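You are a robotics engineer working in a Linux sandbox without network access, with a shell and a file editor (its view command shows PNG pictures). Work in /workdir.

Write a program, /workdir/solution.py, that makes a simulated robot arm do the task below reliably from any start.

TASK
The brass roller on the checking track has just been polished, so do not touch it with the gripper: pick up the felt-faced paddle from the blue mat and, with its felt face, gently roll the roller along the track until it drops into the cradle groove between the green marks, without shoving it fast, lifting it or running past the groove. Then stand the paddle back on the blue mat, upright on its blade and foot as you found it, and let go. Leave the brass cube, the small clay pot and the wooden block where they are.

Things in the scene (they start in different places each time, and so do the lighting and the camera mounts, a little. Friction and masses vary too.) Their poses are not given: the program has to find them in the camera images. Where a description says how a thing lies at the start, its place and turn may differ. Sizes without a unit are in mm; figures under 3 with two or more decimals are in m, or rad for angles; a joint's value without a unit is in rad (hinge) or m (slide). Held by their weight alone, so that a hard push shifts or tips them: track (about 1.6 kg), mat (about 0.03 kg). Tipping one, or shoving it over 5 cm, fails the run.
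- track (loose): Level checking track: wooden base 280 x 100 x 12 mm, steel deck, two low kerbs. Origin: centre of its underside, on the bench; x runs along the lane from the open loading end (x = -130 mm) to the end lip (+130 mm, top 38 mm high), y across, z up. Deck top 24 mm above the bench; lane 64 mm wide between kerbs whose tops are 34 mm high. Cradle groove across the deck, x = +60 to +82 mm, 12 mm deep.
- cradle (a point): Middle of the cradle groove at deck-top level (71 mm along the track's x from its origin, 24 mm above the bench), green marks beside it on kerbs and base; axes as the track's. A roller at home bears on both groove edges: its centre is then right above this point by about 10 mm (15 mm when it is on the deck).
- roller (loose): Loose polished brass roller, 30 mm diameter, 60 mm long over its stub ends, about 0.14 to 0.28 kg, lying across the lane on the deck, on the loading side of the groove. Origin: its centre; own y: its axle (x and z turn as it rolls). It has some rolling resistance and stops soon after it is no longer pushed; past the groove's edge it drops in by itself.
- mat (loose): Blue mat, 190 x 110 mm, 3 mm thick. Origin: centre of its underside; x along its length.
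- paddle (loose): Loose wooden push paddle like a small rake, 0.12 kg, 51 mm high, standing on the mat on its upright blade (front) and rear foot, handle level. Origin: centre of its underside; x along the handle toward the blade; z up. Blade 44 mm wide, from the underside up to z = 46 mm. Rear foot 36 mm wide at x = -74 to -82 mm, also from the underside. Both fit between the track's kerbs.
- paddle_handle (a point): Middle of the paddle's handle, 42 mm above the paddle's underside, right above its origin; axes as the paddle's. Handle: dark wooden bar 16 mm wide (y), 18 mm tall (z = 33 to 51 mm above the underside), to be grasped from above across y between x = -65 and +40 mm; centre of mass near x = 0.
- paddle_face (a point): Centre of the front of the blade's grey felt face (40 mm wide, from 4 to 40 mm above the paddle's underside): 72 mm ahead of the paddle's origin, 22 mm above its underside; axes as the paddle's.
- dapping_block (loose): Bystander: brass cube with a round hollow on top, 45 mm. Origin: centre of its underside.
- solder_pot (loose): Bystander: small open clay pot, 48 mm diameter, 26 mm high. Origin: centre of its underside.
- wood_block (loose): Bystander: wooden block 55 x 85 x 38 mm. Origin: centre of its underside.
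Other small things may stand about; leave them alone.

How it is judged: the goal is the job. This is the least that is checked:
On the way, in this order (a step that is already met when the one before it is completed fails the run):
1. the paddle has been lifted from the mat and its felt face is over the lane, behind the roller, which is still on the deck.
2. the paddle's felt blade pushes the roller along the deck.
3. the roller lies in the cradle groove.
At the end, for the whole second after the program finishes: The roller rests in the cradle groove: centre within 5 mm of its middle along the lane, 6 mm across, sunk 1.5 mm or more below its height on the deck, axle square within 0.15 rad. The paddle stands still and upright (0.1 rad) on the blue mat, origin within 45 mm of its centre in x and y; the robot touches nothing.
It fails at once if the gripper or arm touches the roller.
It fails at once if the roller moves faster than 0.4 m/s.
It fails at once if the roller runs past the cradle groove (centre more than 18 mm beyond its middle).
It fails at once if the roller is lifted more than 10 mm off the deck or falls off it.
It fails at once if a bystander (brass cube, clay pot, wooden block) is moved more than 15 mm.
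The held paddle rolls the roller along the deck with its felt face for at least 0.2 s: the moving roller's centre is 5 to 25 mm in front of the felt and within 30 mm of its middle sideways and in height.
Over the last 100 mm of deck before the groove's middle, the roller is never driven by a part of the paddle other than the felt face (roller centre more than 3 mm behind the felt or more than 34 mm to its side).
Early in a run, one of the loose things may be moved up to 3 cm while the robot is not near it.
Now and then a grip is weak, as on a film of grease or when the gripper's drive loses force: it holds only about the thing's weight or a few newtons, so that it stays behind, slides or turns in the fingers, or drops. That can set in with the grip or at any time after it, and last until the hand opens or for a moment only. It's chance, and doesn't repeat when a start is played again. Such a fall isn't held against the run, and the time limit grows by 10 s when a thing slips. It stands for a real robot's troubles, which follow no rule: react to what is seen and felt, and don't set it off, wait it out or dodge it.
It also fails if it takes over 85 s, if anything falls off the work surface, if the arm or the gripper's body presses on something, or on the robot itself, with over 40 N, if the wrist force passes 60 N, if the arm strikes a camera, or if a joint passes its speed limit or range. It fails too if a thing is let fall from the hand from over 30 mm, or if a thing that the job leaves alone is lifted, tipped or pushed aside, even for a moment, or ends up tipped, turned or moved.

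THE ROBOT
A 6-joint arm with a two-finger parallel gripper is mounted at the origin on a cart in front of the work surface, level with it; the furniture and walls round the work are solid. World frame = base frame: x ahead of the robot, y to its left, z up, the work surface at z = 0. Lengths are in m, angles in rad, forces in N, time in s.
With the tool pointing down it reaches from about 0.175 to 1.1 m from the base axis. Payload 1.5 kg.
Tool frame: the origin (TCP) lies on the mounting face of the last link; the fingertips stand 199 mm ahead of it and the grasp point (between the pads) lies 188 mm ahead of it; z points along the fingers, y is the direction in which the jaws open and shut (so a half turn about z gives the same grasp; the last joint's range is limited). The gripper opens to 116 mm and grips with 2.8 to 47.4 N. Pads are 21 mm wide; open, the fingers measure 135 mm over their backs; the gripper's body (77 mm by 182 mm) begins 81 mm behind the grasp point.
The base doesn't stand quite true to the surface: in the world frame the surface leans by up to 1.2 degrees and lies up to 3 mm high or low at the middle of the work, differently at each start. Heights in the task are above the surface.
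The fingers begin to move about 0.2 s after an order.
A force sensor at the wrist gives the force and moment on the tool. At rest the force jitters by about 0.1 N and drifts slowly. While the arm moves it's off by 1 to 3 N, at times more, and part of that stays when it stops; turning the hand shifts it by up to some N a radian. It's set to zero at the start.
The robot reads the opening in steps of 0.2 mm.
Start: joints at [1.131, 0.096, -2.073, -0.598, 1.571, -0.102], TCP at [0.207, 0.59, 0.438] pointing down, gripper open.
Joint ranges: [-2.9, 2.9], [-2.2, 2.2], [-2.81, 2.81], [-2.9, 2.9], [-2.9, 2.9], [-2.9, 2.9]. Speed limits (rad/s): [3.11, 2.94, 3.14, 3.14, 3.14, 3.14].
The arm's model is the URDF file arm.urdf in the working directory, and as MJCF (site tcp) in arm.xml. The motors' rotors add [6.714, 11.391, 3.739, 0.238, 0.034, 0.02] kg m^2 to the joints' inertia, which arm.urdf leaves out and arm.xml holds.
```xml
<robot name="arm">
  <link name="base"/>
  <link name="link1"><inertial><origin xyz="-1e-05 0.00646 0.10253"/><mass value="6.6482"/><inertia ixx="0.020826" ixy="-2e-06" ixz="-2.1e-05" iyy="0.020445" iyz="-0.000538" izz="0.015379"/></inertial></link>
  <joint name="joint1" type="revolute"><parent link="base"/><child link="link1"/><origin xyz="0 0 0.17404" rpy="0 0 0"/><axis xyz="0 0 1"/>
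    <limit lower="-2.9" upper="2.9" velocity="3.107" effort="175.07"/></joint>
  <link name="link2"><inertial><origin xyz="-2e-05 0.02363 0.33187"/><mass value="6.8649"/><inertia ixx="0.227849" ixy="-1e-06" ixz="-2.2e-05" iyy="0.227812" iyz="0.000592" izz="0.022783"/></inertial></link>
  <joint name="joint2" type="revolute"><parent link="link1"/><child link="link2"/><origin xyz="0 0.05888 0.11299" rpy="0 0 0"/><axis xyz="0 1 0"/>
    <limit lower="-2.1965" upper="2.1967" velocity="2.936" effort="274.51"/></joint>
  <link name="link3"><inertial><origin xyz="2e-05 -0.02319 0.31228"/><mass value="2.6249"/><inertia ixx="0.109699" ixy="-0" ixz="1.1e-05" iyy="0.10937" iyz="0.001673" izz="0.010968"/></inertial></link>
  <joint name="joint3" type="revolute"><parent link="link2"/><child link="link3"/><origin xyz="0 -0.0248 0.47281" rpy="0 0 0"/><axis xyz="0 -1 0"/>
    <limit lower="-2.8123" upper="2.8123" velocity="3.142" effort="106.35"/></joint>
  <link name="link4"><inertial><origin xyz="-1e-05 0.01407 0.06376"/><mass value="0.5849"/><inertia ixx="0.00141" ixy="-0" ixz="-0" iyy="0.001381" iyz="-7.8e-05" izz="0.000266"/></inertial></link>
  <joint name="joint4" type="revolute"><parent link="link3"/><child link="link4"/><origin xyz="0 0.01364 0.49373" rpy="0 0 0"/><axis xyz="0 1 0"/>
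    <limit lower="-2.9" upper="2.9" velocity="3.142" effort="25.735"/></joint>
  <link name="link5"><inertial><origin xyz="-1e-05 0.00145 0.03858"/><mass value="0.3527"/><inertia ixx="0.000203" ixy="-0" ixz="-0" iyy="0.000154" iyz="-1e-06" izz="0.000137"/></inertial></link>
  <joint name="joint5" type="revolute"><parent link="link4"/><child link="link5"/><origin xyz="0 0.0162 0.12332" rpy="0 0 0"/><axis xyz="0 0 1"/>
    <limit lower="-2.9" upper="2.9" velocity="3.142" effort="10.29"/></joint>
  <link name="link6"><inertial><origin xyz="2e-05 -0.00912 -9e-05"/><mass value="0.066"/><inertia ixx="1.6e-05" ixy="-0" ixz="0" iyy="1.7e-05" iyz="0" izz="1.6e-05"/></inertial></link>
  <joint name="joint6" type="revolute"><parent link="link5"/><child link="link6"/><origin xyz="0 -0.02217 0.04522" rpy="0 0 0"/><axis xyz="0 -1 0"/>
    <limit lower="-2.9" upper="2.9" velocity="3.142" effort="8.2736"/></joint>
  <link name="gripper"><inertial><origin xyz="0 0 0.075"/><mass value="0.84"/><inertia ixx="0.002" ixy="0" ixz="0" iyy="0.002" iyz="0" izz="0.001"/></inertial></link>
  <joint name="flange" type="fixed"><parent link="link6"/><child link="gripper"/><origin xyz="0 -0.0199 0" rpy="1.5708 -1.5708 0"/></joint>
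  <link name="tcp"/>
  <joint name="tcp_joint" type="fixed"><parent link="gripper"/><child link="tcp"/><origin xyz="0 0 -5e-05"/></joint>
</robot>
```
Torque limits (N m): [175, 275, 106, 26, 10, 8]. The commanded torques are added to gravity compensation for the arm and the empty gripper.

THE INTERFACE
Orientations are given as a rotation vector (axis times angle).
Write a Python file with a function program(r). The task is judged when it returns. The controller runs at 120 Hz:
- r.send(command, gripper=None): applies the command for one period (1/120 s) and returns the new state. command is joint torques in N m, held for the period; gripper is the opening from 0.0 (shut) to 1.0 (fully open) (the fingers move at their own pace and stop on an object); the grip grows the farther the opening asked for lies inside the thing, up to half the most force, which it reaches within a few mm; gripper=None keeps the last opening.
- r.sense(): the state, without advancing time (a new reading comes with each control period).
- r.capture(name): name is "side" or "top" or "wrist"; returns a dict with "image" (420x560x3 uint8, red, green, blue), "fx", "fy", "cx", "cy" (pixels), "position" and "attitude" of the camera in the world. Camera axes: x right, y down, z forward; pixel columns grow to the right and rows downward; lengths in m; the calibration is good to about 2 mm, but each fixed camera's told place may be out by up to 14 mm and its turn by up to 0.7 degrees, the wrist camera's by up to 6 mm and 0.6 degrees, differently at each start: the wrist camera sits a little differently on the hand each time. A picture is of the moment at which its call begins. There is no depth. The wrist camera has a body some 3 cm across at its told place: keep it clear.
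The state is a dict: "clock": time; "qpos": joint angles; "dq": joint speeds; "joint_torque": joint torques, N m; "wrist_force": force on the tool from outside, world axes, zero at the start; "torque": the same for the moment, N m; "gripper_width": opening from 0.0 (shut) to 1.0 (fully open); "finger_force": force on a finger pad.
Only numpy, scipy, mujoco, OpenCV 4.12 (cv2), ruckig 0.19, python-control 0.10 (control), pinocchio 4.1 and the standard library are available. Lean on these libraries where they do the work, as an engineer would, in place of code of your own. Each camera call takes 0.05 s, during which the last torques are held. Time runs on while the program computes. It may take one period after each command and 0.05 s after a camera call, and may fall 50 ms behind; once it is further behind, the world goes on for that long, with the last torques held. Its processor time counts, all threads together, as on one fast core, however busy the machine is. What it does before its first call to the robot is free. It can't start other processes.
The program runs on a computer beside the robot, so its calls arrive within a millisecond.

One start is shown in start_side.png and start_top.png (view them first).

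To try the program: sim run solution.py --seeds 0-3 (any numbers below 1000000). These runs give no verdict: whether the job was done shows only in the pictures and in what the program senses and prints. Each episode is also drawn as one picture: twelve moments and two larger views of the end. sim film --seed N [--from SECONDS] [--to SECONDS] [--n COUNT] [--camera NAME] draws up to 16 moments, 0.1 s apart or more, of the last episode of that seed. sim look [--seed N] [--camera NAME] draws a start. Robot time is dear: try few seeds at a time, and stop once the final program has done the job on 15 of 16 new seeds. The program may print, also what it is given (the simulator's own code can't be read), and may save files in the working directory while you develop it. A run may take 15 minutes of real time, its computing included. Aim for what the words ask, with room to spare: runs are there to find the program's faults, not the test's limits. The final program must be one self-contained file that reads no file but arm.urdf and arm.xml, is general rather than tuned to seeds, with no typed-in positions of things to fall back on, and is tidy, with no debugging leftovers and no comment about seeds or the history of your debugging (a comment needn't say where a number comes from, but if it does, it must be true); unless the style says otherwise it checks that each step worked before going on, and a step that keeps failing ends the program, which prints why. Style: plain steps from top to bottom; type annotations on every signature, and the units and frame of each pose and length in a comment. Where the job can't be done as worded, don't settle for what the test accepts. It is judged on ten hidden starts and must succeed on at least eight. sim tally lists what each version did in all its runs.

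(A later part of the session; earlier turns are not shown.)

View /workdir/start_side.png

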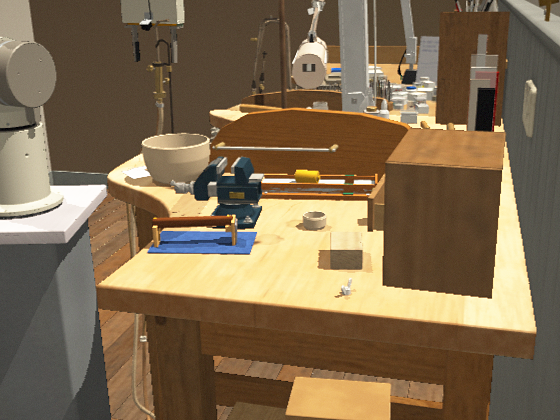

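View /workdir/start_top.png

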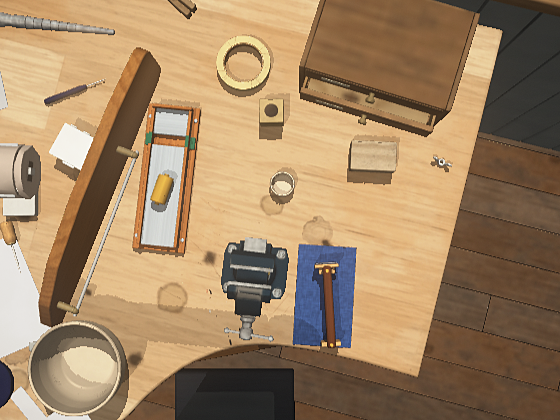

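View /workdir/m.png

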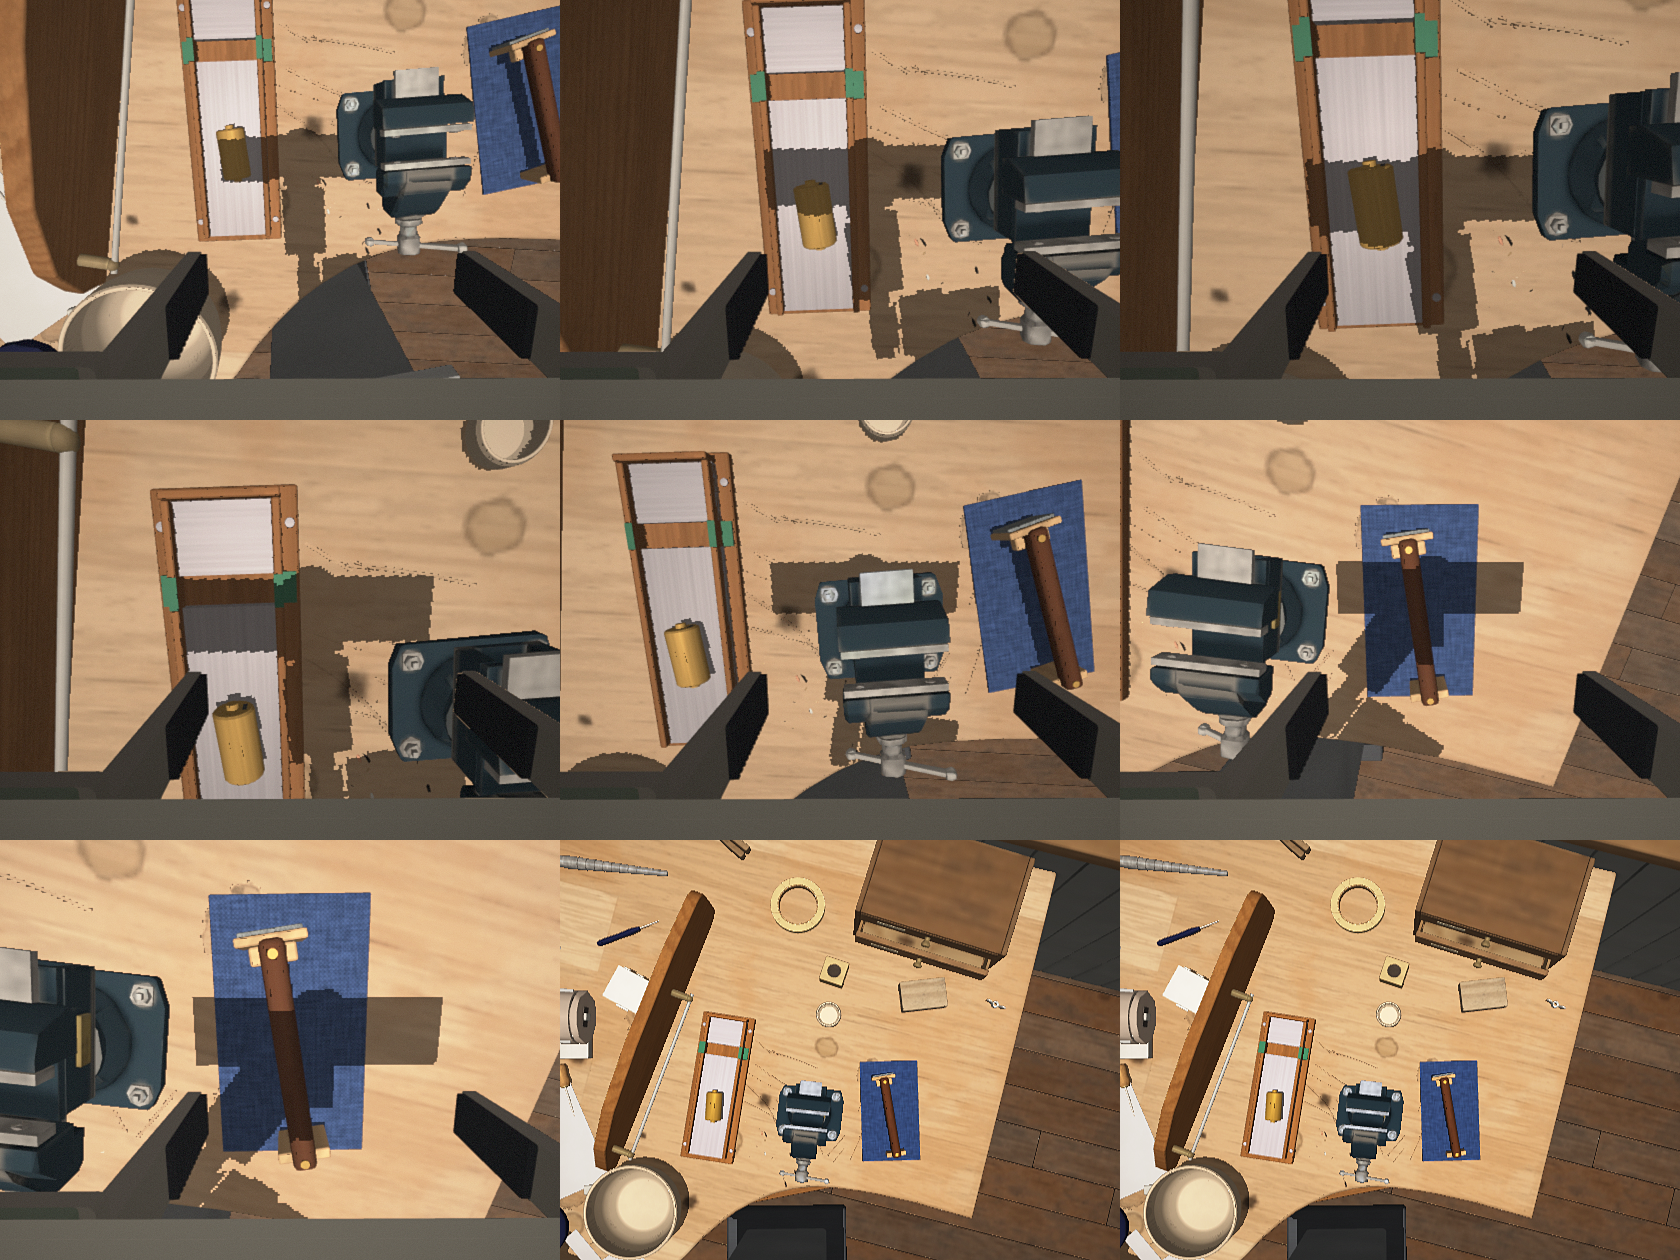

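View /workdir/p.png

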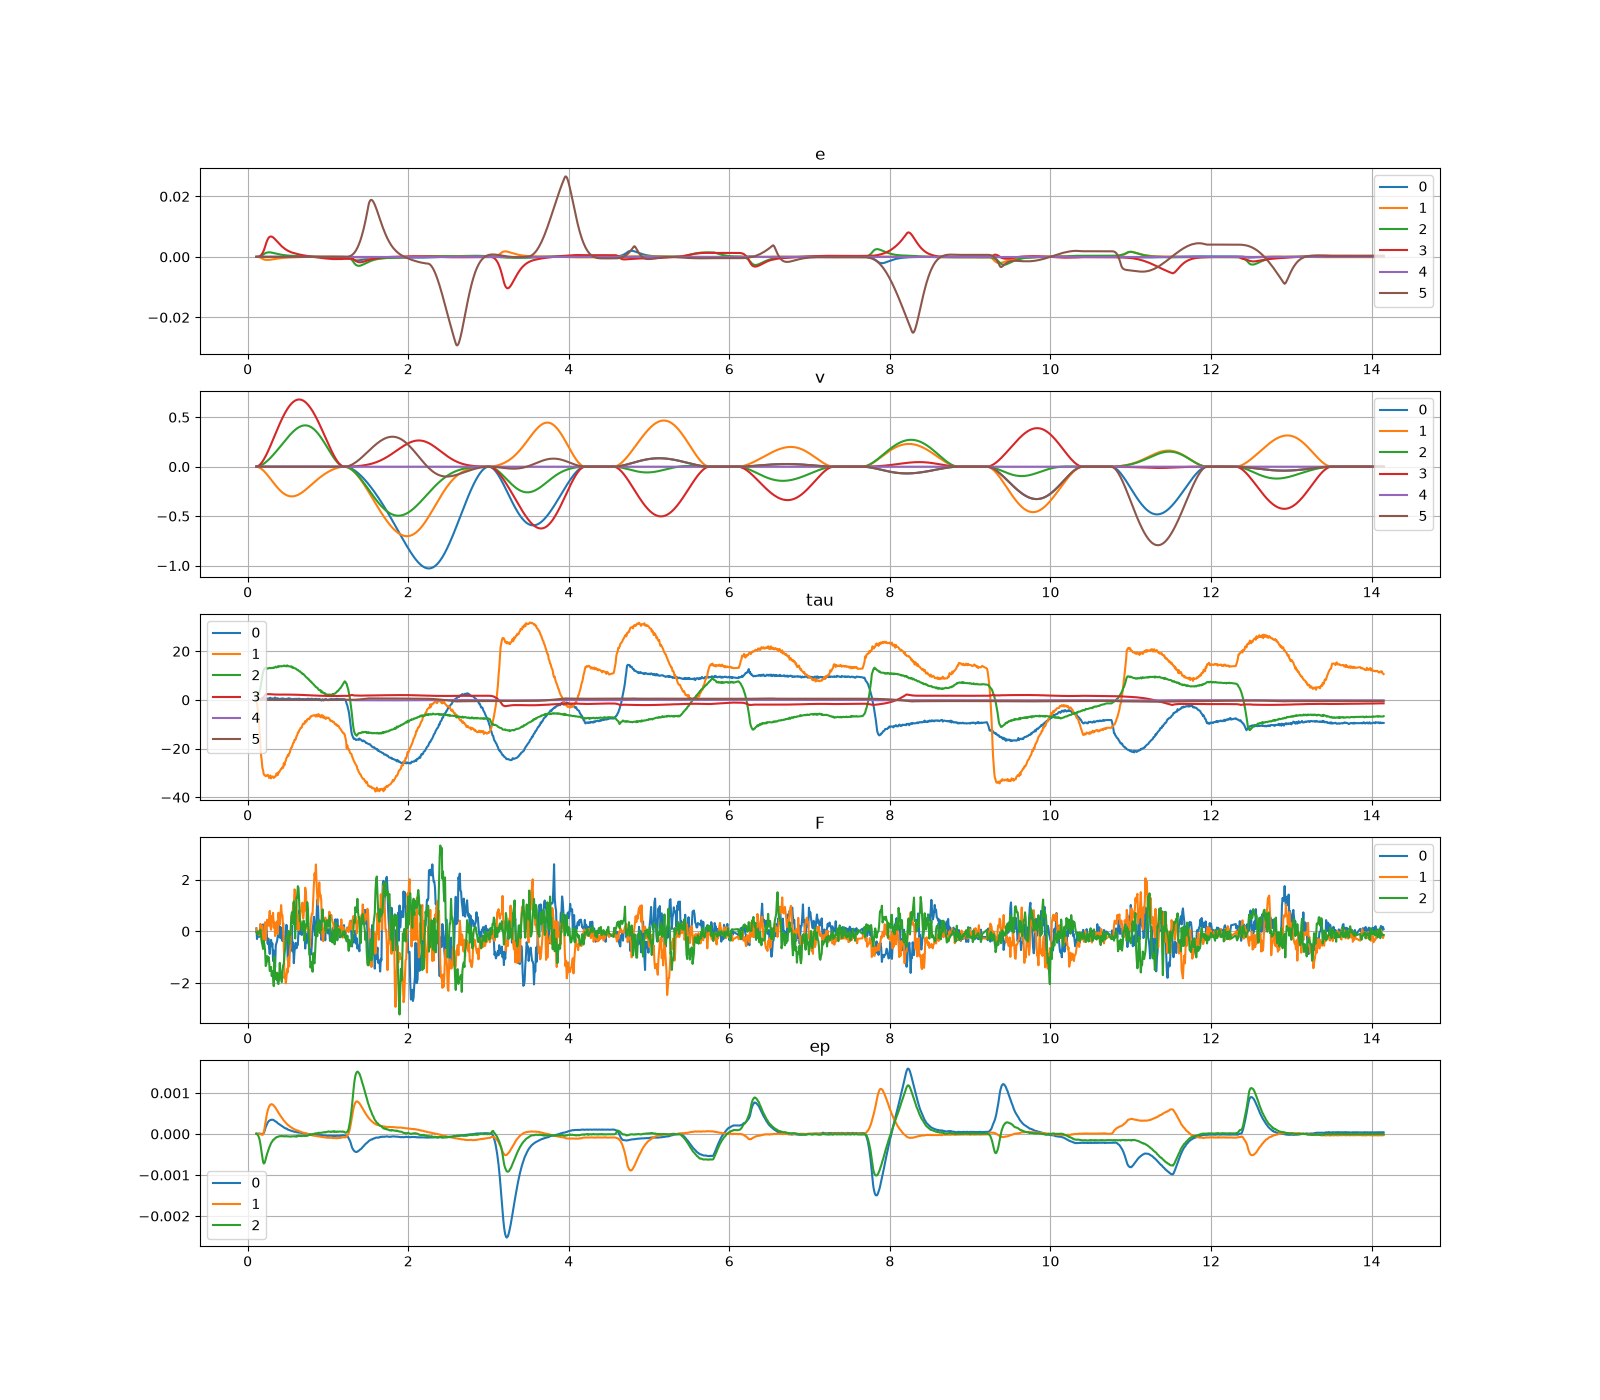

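```bash
cd /workdir; cat > dev/p2.py <<'E'
import pickle,numpy as np,cv2
top,side,out,L=pickle.load(open('data/e1.pkl','rb'))
v=L[:,30:36];tau=L[:,13:19];vd=L[:,7:13];acc=np.gradient(vd,axis=0)*120
for j in (0,1,2,3,5):
    k=abs(v[:,j])>.02; A=np.c_[np.sign(v[k,j]),v[k,j],np.ones(k.sum()),acc[k][:,[0,1,2,3,5]]]; x=np.linalg.lstsq(A,tau[k,j],rcond=None)[0]; print(j,x[:3].round(3),(A@x-tau[k,j]).std())
z=lambda c,x,y,w,h,f:cv2.resize(c['image'][y:y+h,x:x+w,::-1],None,fx=f,fy=f,interpolation=cv2.INTER_CUBIC)
cv2.imwrite('m.png',np.vstack([np.hstack([z(out[3],170,255,140,140,5),z(out[2],190,135,140,140,5)]),np.hstack([z(out[6],200,60,140,140,5),z(out[4],400,70,140,140,5)]),np.hstack([z(out[3],140,55,175,175,4),z(out[4],40,20,175,175,4)])]))
E
python dev/p2.py
```

View /workdir/m.png

```text
0 [ 9.725  7.784 -0.017] 0.39602237216173236
1 [14.963 10.766 -0.214] 0.8437994834178417
2 [ 7.528  6.363 -0.103] 0.5378710833751843
3 [1.75e+00 4.91e-01 1.00e-03] 0.06376206945706245
5 [ 0.491  0.313 -0.003] 0.018482704940943746
```

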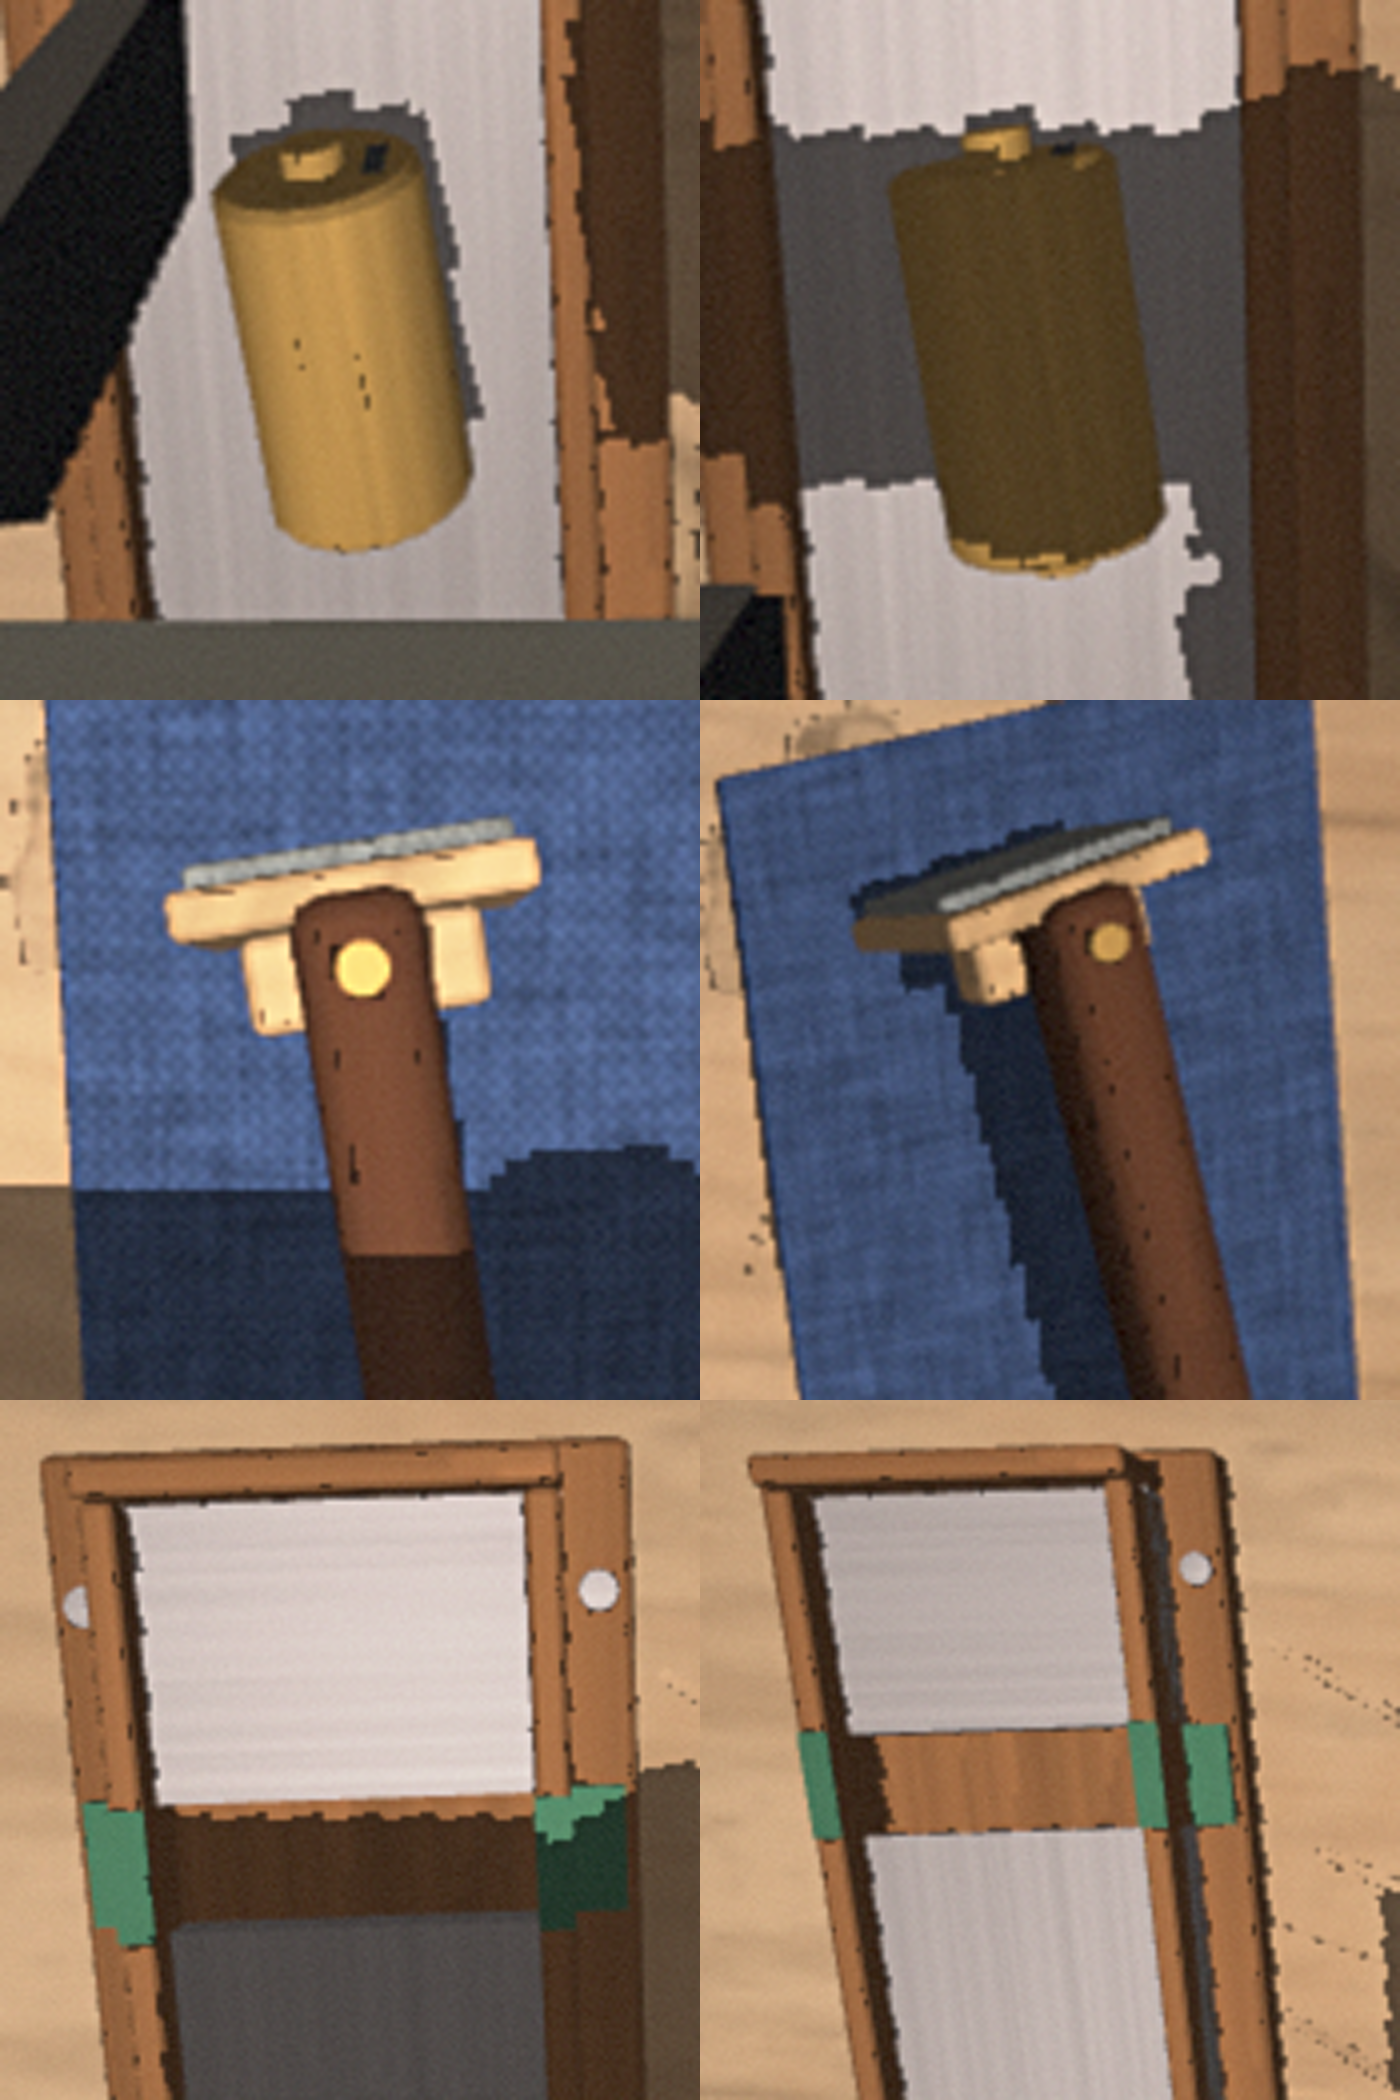

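```bash
cd /workdir; cat > dev/p3.py <<'E'
import pickle,numpy as np,cv2,matplotlib.pyplot as plt
top,side,out,L=pickle.load(open('data/e1.pkl','rb'))
ims=[out[1]['image'],out[6]['image'],top['image'],cv2.imread('pics/look_5.png')[...,::-1]]
f,ax=plt.subplots(4,3,figsize=(21,20))
for i,im in enumerate(ims):
    l=np.log(cv2.GaussianBlur(im.astype(np.float32),(0,0),.6)+3)
    for j,(F,lo,hi) in enumerate([(l[...,0]-l[...,2],-1,1.3),(2*l[...,1]-l[...,0]-l[...,2],-.4,.8),(l[...,0]-l[...,1],-.6,.8)]):
        h=ax[i,j].imshow(F,vmin=lo,vmax=hi,cmap='nipy_spectral'); plt.colorbar(h,ax=ax[i,j]); ax[i,j].axis('off')
plt.tight_layout();plt.savefig('p.png',dpi=90)
E
python dev/p3.py
```

View /workdir/p.png

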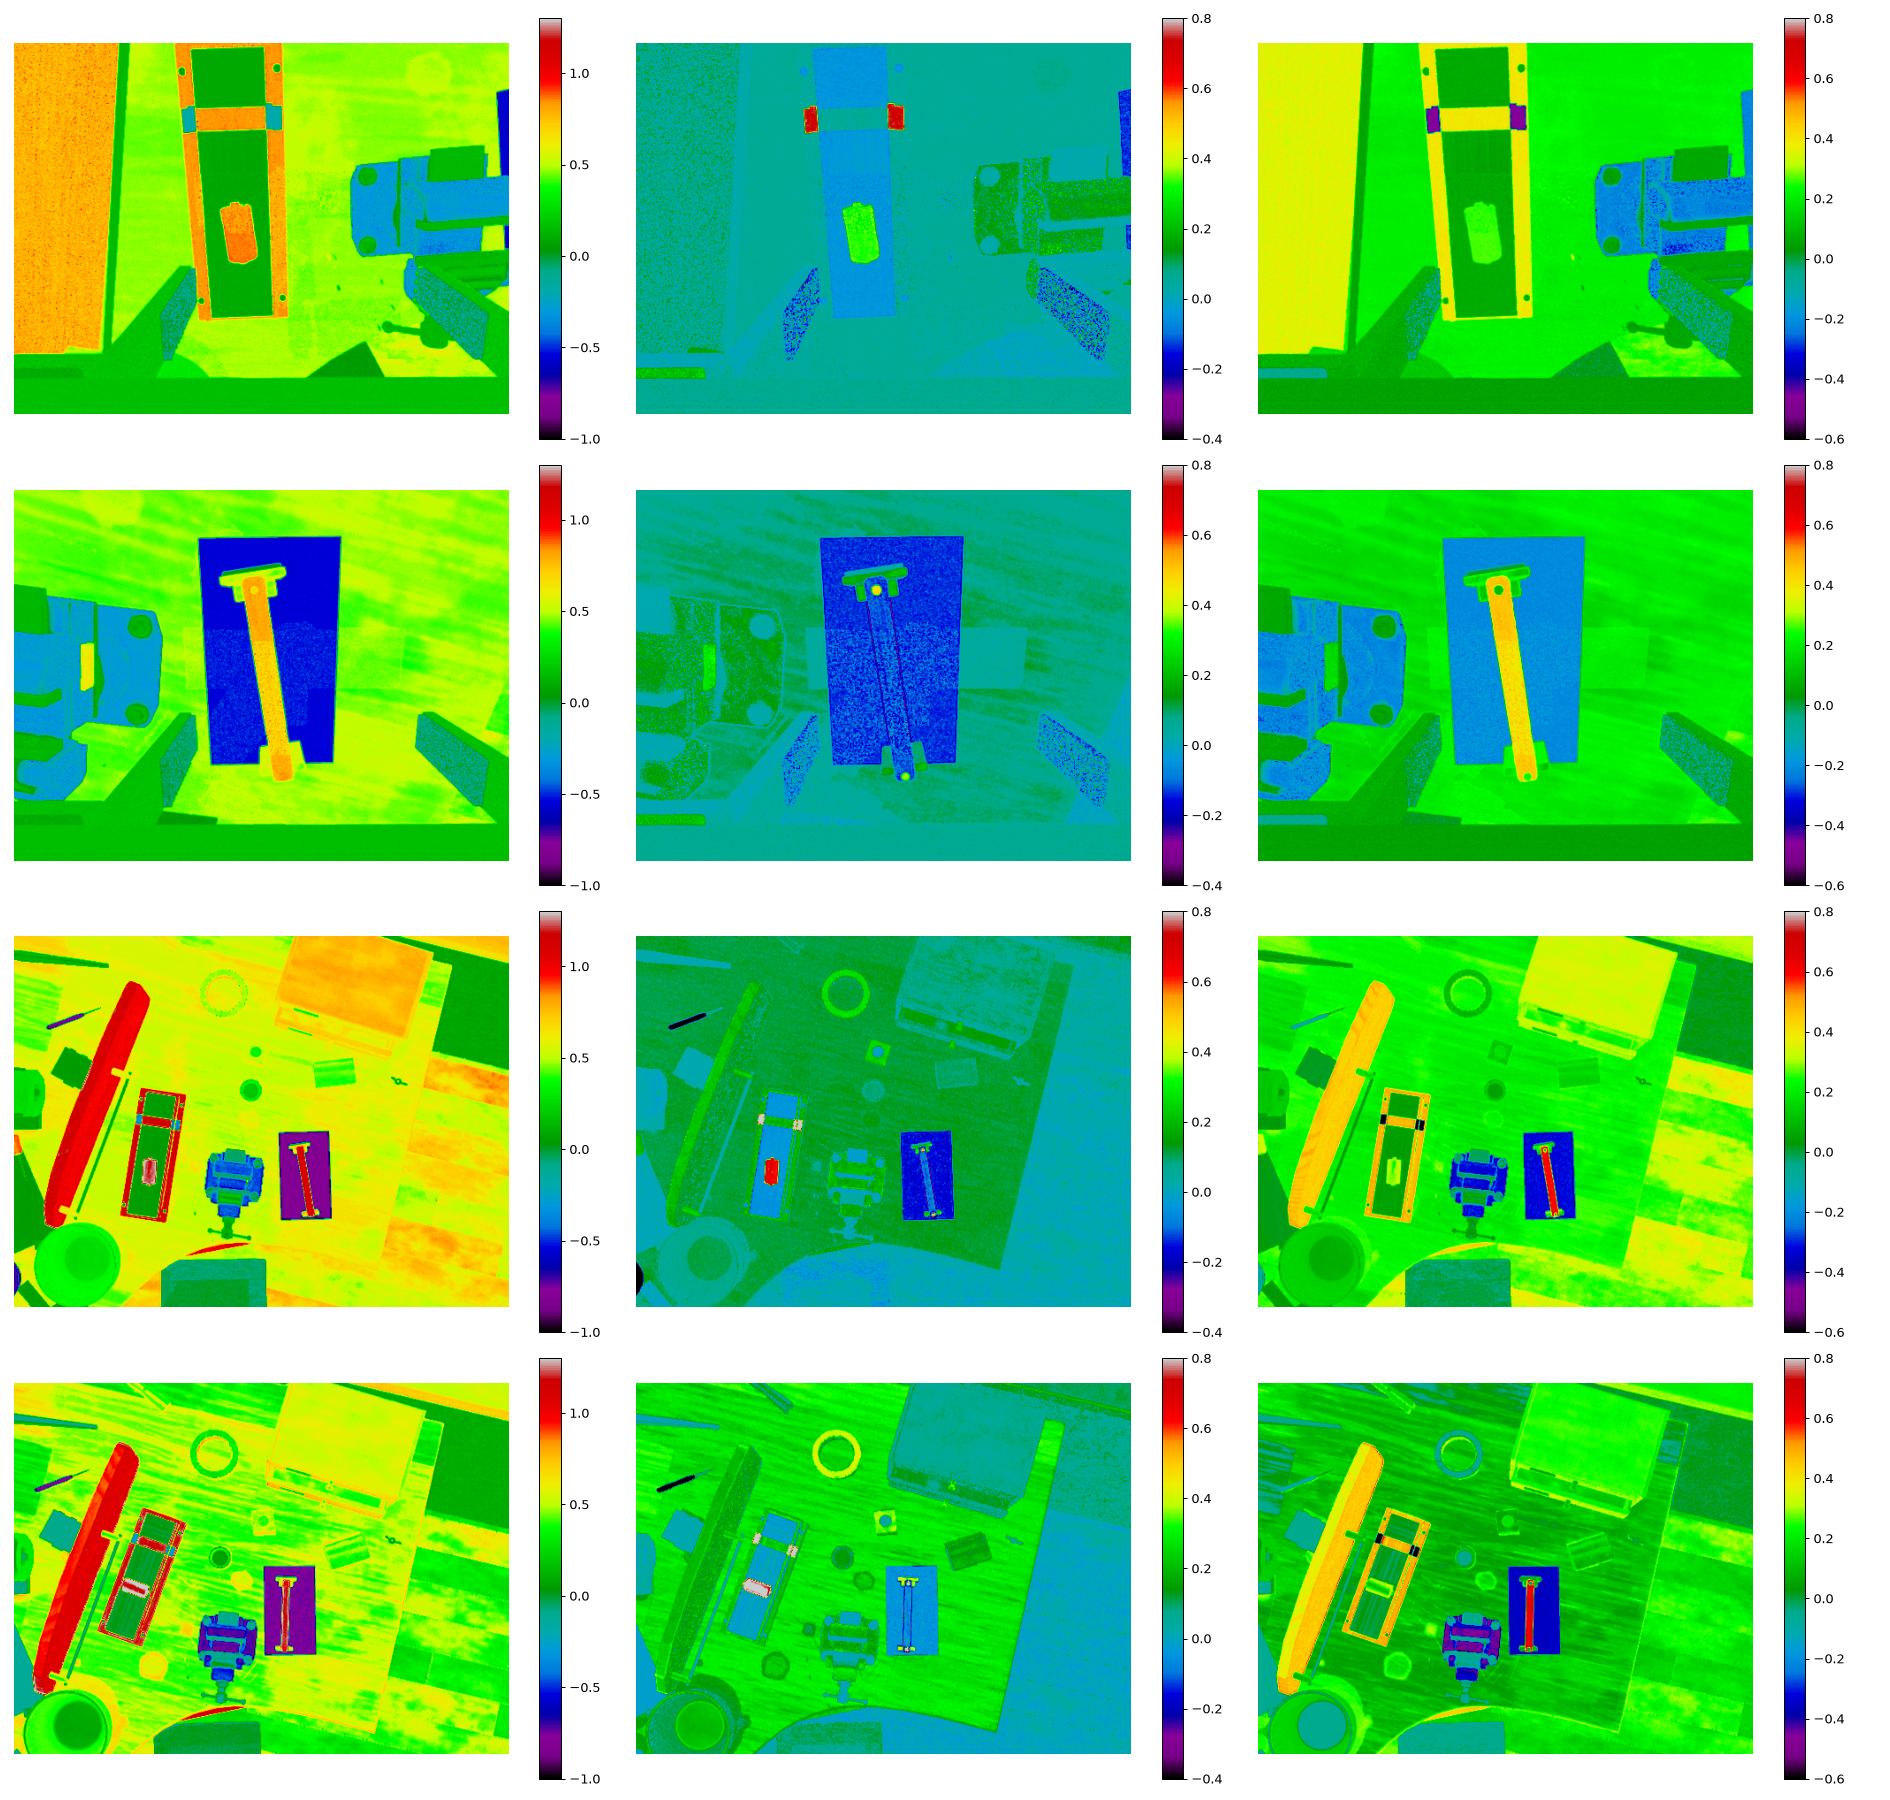

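```bash
cd /workdir; cat > dev/base.py <<'E'
"""Roll the brass roller into the cradle groove with the felt-faced paddle.

Lengths are in m, angles in rad, forces in N and times in s.  A pose is a 4x4 matrix.
Frames: "world" is the robot's base frame; "track", "mat" and "paddle" are those of the task.
"hand" has its origin at the grasp point, x to the wrist camera's side and z up the fingers, so
it is level when the tool points down.  "roller" has its origin at the centre, x along the axle.
"""
from __future__ import annotations

from dataclasses import dataclass
from typing import Any, Callable

import cv2
import mujoco
import numpy as np
from scipy.optimize import least_squares
from scipy.spatial.transform import Rotation

cv2.setNumThreads(1)
Array = np.ndarray

DECK = 0.024            # height of the deck, track frame
KERB = 0.034            # height of the kerbs, track frame
LANE = 0.032            # half width of the lane
GROOVE = 0.071          # middle of the groove along x, track frame
MAT_TOP = 0.003         # height of the mat's top, mat frame
RADIUS = 0.015          # radius of the roller
BARREL = 0.026          # half length of the roller's barrel, without the stub
FACE = 0.072            # the felt face along x, paddle frame


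class Failure(Exception):
    """A step has failed for good; the text says why."""


# ---------------------------------------------------------------- poses

def pose(x: float = 0.0, y: float = 0.0, z: float = 0.0,
         yaw: float = 0.0, pitch: float = 0.0, roll: float = 0.0) -> Array:
    """Pose at (x, y, z) m, turned about z, the new y and the new x (rad)."""
    result = np.eye(4)
    result[:3, :3] = Rotation.from_euler("ZYX", [yaw, pitch, roll]).as_matrix()
    result[:3, 3] = x, y, z
    return result


def offset(step: Array) -> Array:
    """Pose from a shift (m) and a rotation vector (rad), six numbers in all."""
    result = np.eye(4)
    result[:3, :3] = cv2.Rodrigues(np.array(step[3:], float))[0]
    result[:3, 3] = step[:3]
    return result


def inverse(frame: Array) -> Array:
    """Pose of the parent frame in the given frame."""
    return np.linalg.inv(frame)


def apply(frame: Array, points: Any) -> Array:
    """Points (m) of the given frame, in its parent frame."""
    return np.asarray(points) @ frame[:3, :3].T + frame[:3, 3]


def heading(frame: Array) -> float:
    """Direction (rad) of the frame's x axis about its parent's z axis."""
    return float(np.arctan2(frame[1, 0], frame[0, 0]))


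# ---------------------------------------------------------------- pictures

# Colour contrasts, as weights of log red, green and blue.  Shadows leave them nearly unchanged.
WARM = np.array([1.0, 0.0, -1.0], np.float32)
RED = np.array([1.0, -1.0, 0.0], np.float32)
YELLOW = np.array([-1.0, 2.0, -1.0], np.float32)


@dataclass
class View:
    """A picture with what is needed to measure in it."""
    image: Array        # red, green, blue as floats
    focal: Array        # pixels
    centre: Array       # pixels
    camera: Array       # pose of the camera, world frame

    def project(self, points: Array, frame: Array) -> Array:
        """Pixels of points (m) of the frame, whose pose is in the world frame."""
        seen = apply(inverse(self.camera) @ frame, points)
        return seen[..., :2] / seen[..., 2:] * self.focal + self.centre

    def locate(self, pixels: Array, frame: Array, height: float) -> Array:
        """Points (m, in the frame) where the pixels' rays meet its plane z = height (m)."""
        eye = inverse(frame) @ self.camera
        rays = np.c_[(pixels - self.centre) / self.focal, np.ones(len(pixels))] @ eye[:3, :3].T
        return eye[:3, 3] + rays * (height - eye[2, 3]) / rays[:, 2:]

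    def sample(self, pixels: Array) -> Array:
        """Colours at an (n, m, 2) grid of pixels; black outside the picture."""
        return cv2.remap(self.image, pixels.astype(np.float32), None, cv2.INTER_LINEAR)

    def contrast(self, weights: Array) -> Array:
        """One colour contrast of the whole picture."""
        return chroma(cv2.GaussianBlur(self.image, (0, 0), 0.6), weights)


def chroma(colours: Array, weights: Array) -> Array:
    """One colour contrast of some colours."""
    return np.log(colours + 3.0) @ weights


# An edge: its two ends (m, the thing's frame) and the contrast that is higher on its left.
Edge = tuple[Any, Any, Array]
Outline = Callable[[View, Array], list[Edge]]


@dataclass
class Matches:
    """Points on a thing's edges, and where those edges were found in a picture."""
    points: Array       # m, the thing's frame
    normals: Array      # unit vectors across the edges, in the picture
    pixels: Array
    share: float        # of the points looked for, the share found

    def errors(self, view: View, frame: Array) -> Array:
        """Misses (pixels) if the thing has this pose in the world frame."""
        return np.sum((view.project(self.points, frame) - self.pixels) * self.normals, axis=1)


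def match_edges(view: View, frame: Array, outline: Outline, reach: float) -> Matches:
    """Seek the outline within reach (pixels) of where this pose (world frame) puts it."""
    edges = outline(view, frame)
    starts, ends, weights = (np.array(column) for column in zip(*edges))
    spans = view.project(ends, frame) - view.project(starts, frame)
    lengths = np.linalg.norm(spans, axis=1) + 1e-9
    counts = np.clip(lengths / 3.0, 1, 30).astype(int)
    owner = np.repeat(np.arange(len(edges)), counts)
    along = np.concatenate([(np.arange(count) + 0.5) / count for count in counts])
    points = starts[owner] + along[:, None] * (ends - starts)[owner]
    normals = (spans[:, ::-1] * [1, -1] / lengths[:, None])[owner]
    pixels = view.project(points, frame)

    # The steepest rise in contrast picks the edge.
    steps = np.arange(-reach - 1.5, reach + 1.6, 0.5)
    colours = view.sample(pixels[:, None] + steps[:, None] * normals[:, None])
    profile = np.einsum("nmc,nc->nm", np.log(colours + 3.0), weights[owner])
    rise = profile[:, 6:] - profile[:, :-6]
    rise[np.minimum(colours[:, 6:], colours[:, :-6]).sum(axis=2) < 20] = 0.0
    best = np.argmax(rise * (1.0 - 0.3 * np.abs(steps[3:-3]) / reach), axis=1)
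    pixels = pixels + steps[3:-3][best, None] * normals

    # The blend of the colours on its two sides places it to a fraction of a pixel.
    colours = view.sample(pixels[:, None] + np.arange(-2.25, 2.3, 0.5)[:, None] * normals[:, None])
    change = colours[:, -1] - colours[:, 0]
    blend = np.einsum("nmc,nc->nm", colours - colours[:, :1], change)
    blend /= np.sum(change ** 2, axis=1)[:, None] + 1e-6
    pixels = pixels + 5.0 * (0.5 - np.clip(blend, 0, 1).mean(axis=1))[:, None] * normals

    inside = np.all((pixels > 4) & (pixels < np.array(view.image.shape[1::-1]) - 5), axis=1)
    found = inside & (rise[np.arange(len(best)), best] > 0.15)
    return Matches(points[found], normals[found], pixels[found], found.sum() / max(inside.sum(), 1))


def fit_pose(view: View, guess: Array, outline: Outline, leeway: Any,
             reaches: tuple[float, ...]) -> tuple[Array, float]:
    """Pose (world frame) that best fits the picture, and the share of the outline that it fits.

    leeway is the likely error of the guess along (m) and about (rad) the thing's own axes.
    """
    scale = np.diag(leeway)[np.array(leeway) > 0]
    amounts = np.zeros(len(scale))
    for reach in reaches:
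        matches = match_edges(view, guess @ offset(amounts @ scale), outline, reach)
        if len(matches.points) < 10:
            return guess, 0.0

        def errors(trial: Array) -> Array:
            return np.r_[matches.errors(view, guess @ offset(trial @ scale)), 0.3 * trial]

        amounts = least_squares(errors, amounts, loss="cauchy", f_scale=reach / 5, max_nfev=8).x
    frame = guess @ offset(amounts @ scale)
    return frame, matches.share * float(np.mean(np.abs(matches.errors(view, frame)) < 1.0))


def silhouette(view: View, frame: Array, corners: Array, weights: Array) -> list[Edge]:
    """Edges round a convex body (corners in m, its own frame) whose contrast is the higher."""
    ring = cv2.convexHull(view.project(corners, frame).astype(np.float32),
                          clockwise=True, returnPoints=False).ravel()
    return [(corners[a], corners[b], weights) for a, b in zip(ring, np.roll(ring, -1))]


def track_outline(view: View, frame: Array) -> list[Edge]:
    """Borders between the steel deck and the wood round it, as seen from this camera."""
    x, y, _ = (inverse(frame) @ view.camera)[:3, 3]         # the camera, track frame
    base, near, far = 0.012, GROOVE - 0.011, GROOVE + 0.011     # m, track frame
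    left, right = (DECK if y < LANE else KERB), (DECK if y > -LANE else KERB)
    edges = []
    for start, end in ((-0.125, -0.035), (-0.035, near - 0.008), (far + 0.008, 0.120)):
        edges.append(((start, LANE, left), (end, LANE, left), WARM))
        edges.append(((end, -LANE, right), (start, -LANE, right), WARM))
    for at, side in ((-0.130, 1), (near, -1), (far, 1)):
        height = DECK if side * (x - at) > 0 else base
        edges.append(((at, -0.025 * side, height), (at, 0.025 * side, height), WARM))
    return edges


def mat_outline(view: View, frame: Array) -> list[Edge]:
    """Border of the blue mat."""
    corners = np.array([(x, y, z) for x in (-0.095, 0.095) for y in (-0.055, 0.055)
                        for z in (0.0, MAT_TOP)])
    return silhouette(view, frame, corners, -WARM)


def roller_outline(view: View, frame: Array) -> list[Edge]:
    """Border of the roller's barrel."""
    turns = np.linspace(0, 2 * np.pi, 32, endpoint=False)
    corners = np.array([(x, r * np.cos(turn), r * np.sin(turn)) for turn in turns
                        for x, r in ((-BARREL, RADIUS-.001), (BARREL, RADIUS-.001),(-BARREL+.001, RADIUS), (BARREL-.001, RADIUS))])
    return silhouette(view, frame, corners, YELLOW)


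def blobs(mask: Array, least: int) -> list[Array]:
    """Pixels of each connected patch of at least so many pixels, the largest first."""
    count, labels, stats, _ = cv2.connectedComponentsWithStats(mask.astype(np.uint8))
    found = []
    for label in sorted(range(1, count), key=lambda index: -stats[index, 4]):
        left, top, width, height, area = stats[label]
        if area >= least:
            rows, columns = np.nonzero(labels[top:top + height, left:left + width] == label)
            found.append(np.c_[columns + left, rows + top].astype(float))
    return found


def bounding_box(points: Array) -> tuple[Array, float, float]:
    """Level pose (x along the long side), length and width (m) of a box round some points."""
    (x, y), (length, width), degrees = cv2.minAreaRect(points[:, :2].astype(np.float32))
    if length < width:
        length, width, degrees = width, length, degrees + 90
    return pose(x, y, yaw=np.radians((degrees + 90) % 180 - 90)), length, width


def spot_mat(view: View) -> Array:
    """Rough pose of the mat, world frame."""
    warm, yellow = view.contrast(WARM), view.contrast(YELLOW)
    for blob in blobs((warm < -0.3) & (yellow < np.median(yellow)), 1000):
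        box, length, width = bounding_box(view.locate(blob, np.eye(4), MAT_TOP))
        if abs(length - 0.190) < 0.02 and abs(width - 0.110) < 0.02:
            return fit_pose(view, box, mat_outline, [0.005, 0.005, 0, 0, 0, 0.05], (4, 2))[0]
    raise Failure("the blue mat is not in sight")


def spot_track(view: View) -> Array:
    """Rough pose of the track, world frame, found by its two green marks."""
    green = (view.contrast(RED) < -0.2) & (view.contrast(YELLOW) > 0.4) & (view.image[..., 1] > 35)
    green = cv2.morphologyEx(green.astype(np.uint8), cv2.MORPH_CLOSE, np.ones((3, 3)))
    marks = [view.locate(blob, np.eye(4), DECK).mean(axis=0) for blob in blobs(green, 12)[:8]]
    fits = [(np.eye(4), 0.0)]
    for left in marks:
        for right in marks:
            if 0.065 < np.linalg.norm(left - right) < 0.100:
                x, y, _ = (left + right) / 2
                yaw = np.arctan2(right[0] - left[0], left[1] - right[1])
                fits.append(fit_pose(view, pose(x, y, yaw=yaw) @ pose(-GROOVE), track_outline,
                                     [0.005, 0.005, 0, 0, 0, 0.1], (8, 4, 2)))
    track, share = max(fits, key=lambda fit: fit[1])
    if share < 0.5:
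        raise Failure("the track is not in sight")
    return track
E
cat > dev/vt.py <<'E'
import sys; sys.path.insert(0,'dev')
import pickle,time
from base import *
np.set_printoptions(precision=4,suppress=True,linewidth=160)
def mkview(c):
    T=offset(np.r_[c['position'],c['attitude']]); return View(c['image'].astype(np.float32),np.array([c['fx'],c['fy']]),np.array([c['cx'],c['cy']]),T)
def draw(v,items,f=2):
    im=cv2.resize(v.image.astype(np.uint8)[...,::-1],None,fx=f,fy=f,interpolation=cv2.INTER_CUBIC)
    for T,o in items:
        for a,b,_ in o(v,T):
            p=((v.project(np.array([a,b]),T)+.5)*f-.5); cv2.line(im,tuple((p[0]*16).astype(int)),tuple((p[1]*16).astype(int)),(0,255,0),1,cv2.LINE_AA,4)
    return im
def six(T): return np.r_[T[:3,3]*1e3,np.degrees(Rotation.from_matrix(T[:3,:3]).as_euler('ZYX'))].round(2)
E
cat > dev/t1.py <<'E'
from vt import *
top,side,out,L=pickle.load(open('data/e1.pkl','rb'))
v=mkview(top);t=time.time();tr=spot_track(v);mat=spot_mat(v);print(time.time()-t,six(tr),six(mat))
for c in out:
    v=mkview(c)
    t=time.time();T,s=fit_pose(v,tr,track_outline,[.01,.01,.005,.02,.02,.03],(20,8,3,2));print('track',six(T),s,time.time()-t)
    T,s=fit_pose(v,mat,mat_outline,[.01,.01,.005,.02,.02,.03],(20,8,3,2));print('   mat',six(T),s)
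import glob
c0=dict(top)
for i in list(range(1,7))+list(range(8,26)):
    c0['image']=cv2.imread(f'pics/look_{i}.png')[...,::-1]; v=mkview(c0)
    try: print(i,six(spot_track(v)),six(spot_mat(v)))
    except Failure as e: print(i,e)
E
python dev/t1.py
```

```text
0.1351156234741211 [538.85  52.47   0.    -9.41   0.     0.  ] [ 490.56 -274.74    0.      0.81    0.      0.  ]
track [539.75  64.52   1.67  -9.6   -1.5   -0.99] 0.9107142857142857 0.04262042045593262
   mat [ 490.91 -262.42   -5.45    0.84   -1.07    0.  ] 0.9135802469135802
track [539.94  64.28   0.82  -9.53  -1.19  -1.08] 0.8719211822660099 0.04349327087402344
   mat [ 490.2  -260.5    -1.07    0.18   -0.21   -0.05] 0.6551724137931034
track [540.04  64.7    0.06  -9.51  -0.82   0.44] 0.9947916666666666 0.03817129135131836
   mat [ 490.56 -274.74    0.      0.81    0.      0.  ] 0.0
track [539.97  64.79   0.09  -9.59  -1.12   0.64] 0.8010204081632653 0.03880167007446289
   mat [ 490.56 -274.74    0.      0.81    0.      0.  ] 0.0
track [537.76  58.22  26.68  -9.17  -0.02  21.29] 0.7766990291262136 0.0486292839050293
   mat [ 490.99 -262.11   -4.91    0.84   -1.15    0.96] 0.8688524590163935
track [538.85  52.47   0.    -9.41   0.     0.  ] 0.0 0.0027174949645996094
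   mat [ 490.67 -261.66   -4.07    0.81   -1.03    0.45] 0.9083333333333333
track [538.85  52.47   0.    -9.41   0.     0.  ] 0.0 0.0031418800354003906
   mat [ 490.89 -262.21   -3.95    0.78   -0.9     0.62] 0.9083333333333333
1 [621.33  21.72   0.   -23.64   0.     0.  ] [ 468.16 -293.1     0.    -23.93    0.      0.  ]
2 [643.06  30.76   0.   -20.16   0.     0.  ] [ 469.7  -306.49    0.      5.12    0.      0.  ]
3 [590.7   18.3    0.   -20.42   0.     0.  ] [ 507.49 -262.29    0.    -15.23    0.      0.  ]
4 [538.85  52.47   0.    -9.41   0.     0.  ] [ 490.56 -274.74    0.      0.81    0.      0.  ]
5 [594.09  75.93   0.   -20.2    0.     0.  ] [ 514.99 -242.23    0.     -0.34    0.      0.  ]
6 [604.98  28.02   0.   -16.22   0.     0.  ] [ 474.98 -268.79    0.    -11.94    0.      0.  ]
8 [582.85  42.16   0.   -16.18   0.     0.  ] [ 519.78 -307.27    0.     14.09    0.      0.  ]
9 [585.08  52.82   0.   -17.02   0.     0.  ] [ 431.98 -351.99    0.     -9.98    0.      0.  ]
10 [586.45  21.04   0.   -20.33   0.     0.  ] [ 493.74 -331.73    0.    -17.12    0.      0.  ]
11 [566.96  21.87   0.    -6.62   0.     0.  ] [ 503.59 -320.76    0.    -21.36    0.      0.  ]
12 [624.77  35.53   0.   -18.57   0.     0.  ] [ 458.86 -321.34    0.     -6.48    0.      0.  ]
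13 [516.6   60.83   0.   -23.73   0.     0.  ] [ 437.43 -245.96    0.     -0.78    0.      0.  ]
14 [548.65  75.24   0.   -21.16   0.     0.  ] [ 453.64 -228.07    0.     -0.5     0.      0.  ]
15 [658.84  -3.04   0.   -16.43   0.     0.  ] [ 564.89 -336.57    0.     14.56    0.      0.  ]
16 [553.68  55.11   0.    -2.62   0.     0.  ] [ 417.45 -377.77    0.    -19.21    0.      0.  ]
17 [613.22  41.37   0.   -22.23   0.     0.  ] [ 446.96 -297.58    0.     15.38    0.      0.  ]
18 [626.    21.94   0.   -15.52   0.     0.  ] [ 518.95 -323.2     0.      8.4     0.      0.  ]
19 [663.74  44.2    0.   -13.94   0.     0.  ] [ 480.78 -301.02    0.      5.13    0.      0.  ]
20 [594.49  -3.74   0.   -21.45   0.     0.  ] [ 538.19 -251.49    0.     10.56    0.      0.  ]
21 [552.25  65.33   0.   -21.2    0.     0.  ] [ 446.23 -308.24    0.     -2.42    0.      0.  ]
22 [583.71  59.09   0.   -10.16   0.     0.  ] [ 469.17 -276.62    0.     -9.97    0.      0.  ]
23 [583.8   81.91   0.   -22.98   0.     0.  ] [ 495.42 -334.85    0.      5.91    0.      0.  ]
24 [596.3   28.83   0.    -9.39   0.     0.  ] [ 507.71 -310.99    0.    -22.1     0.      0.  ]
25 [568.75  49.61   0.   -22.52   0.     0.  ] [ 451.01 -272.24    0.     -9.23    0.      0.  ]
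```

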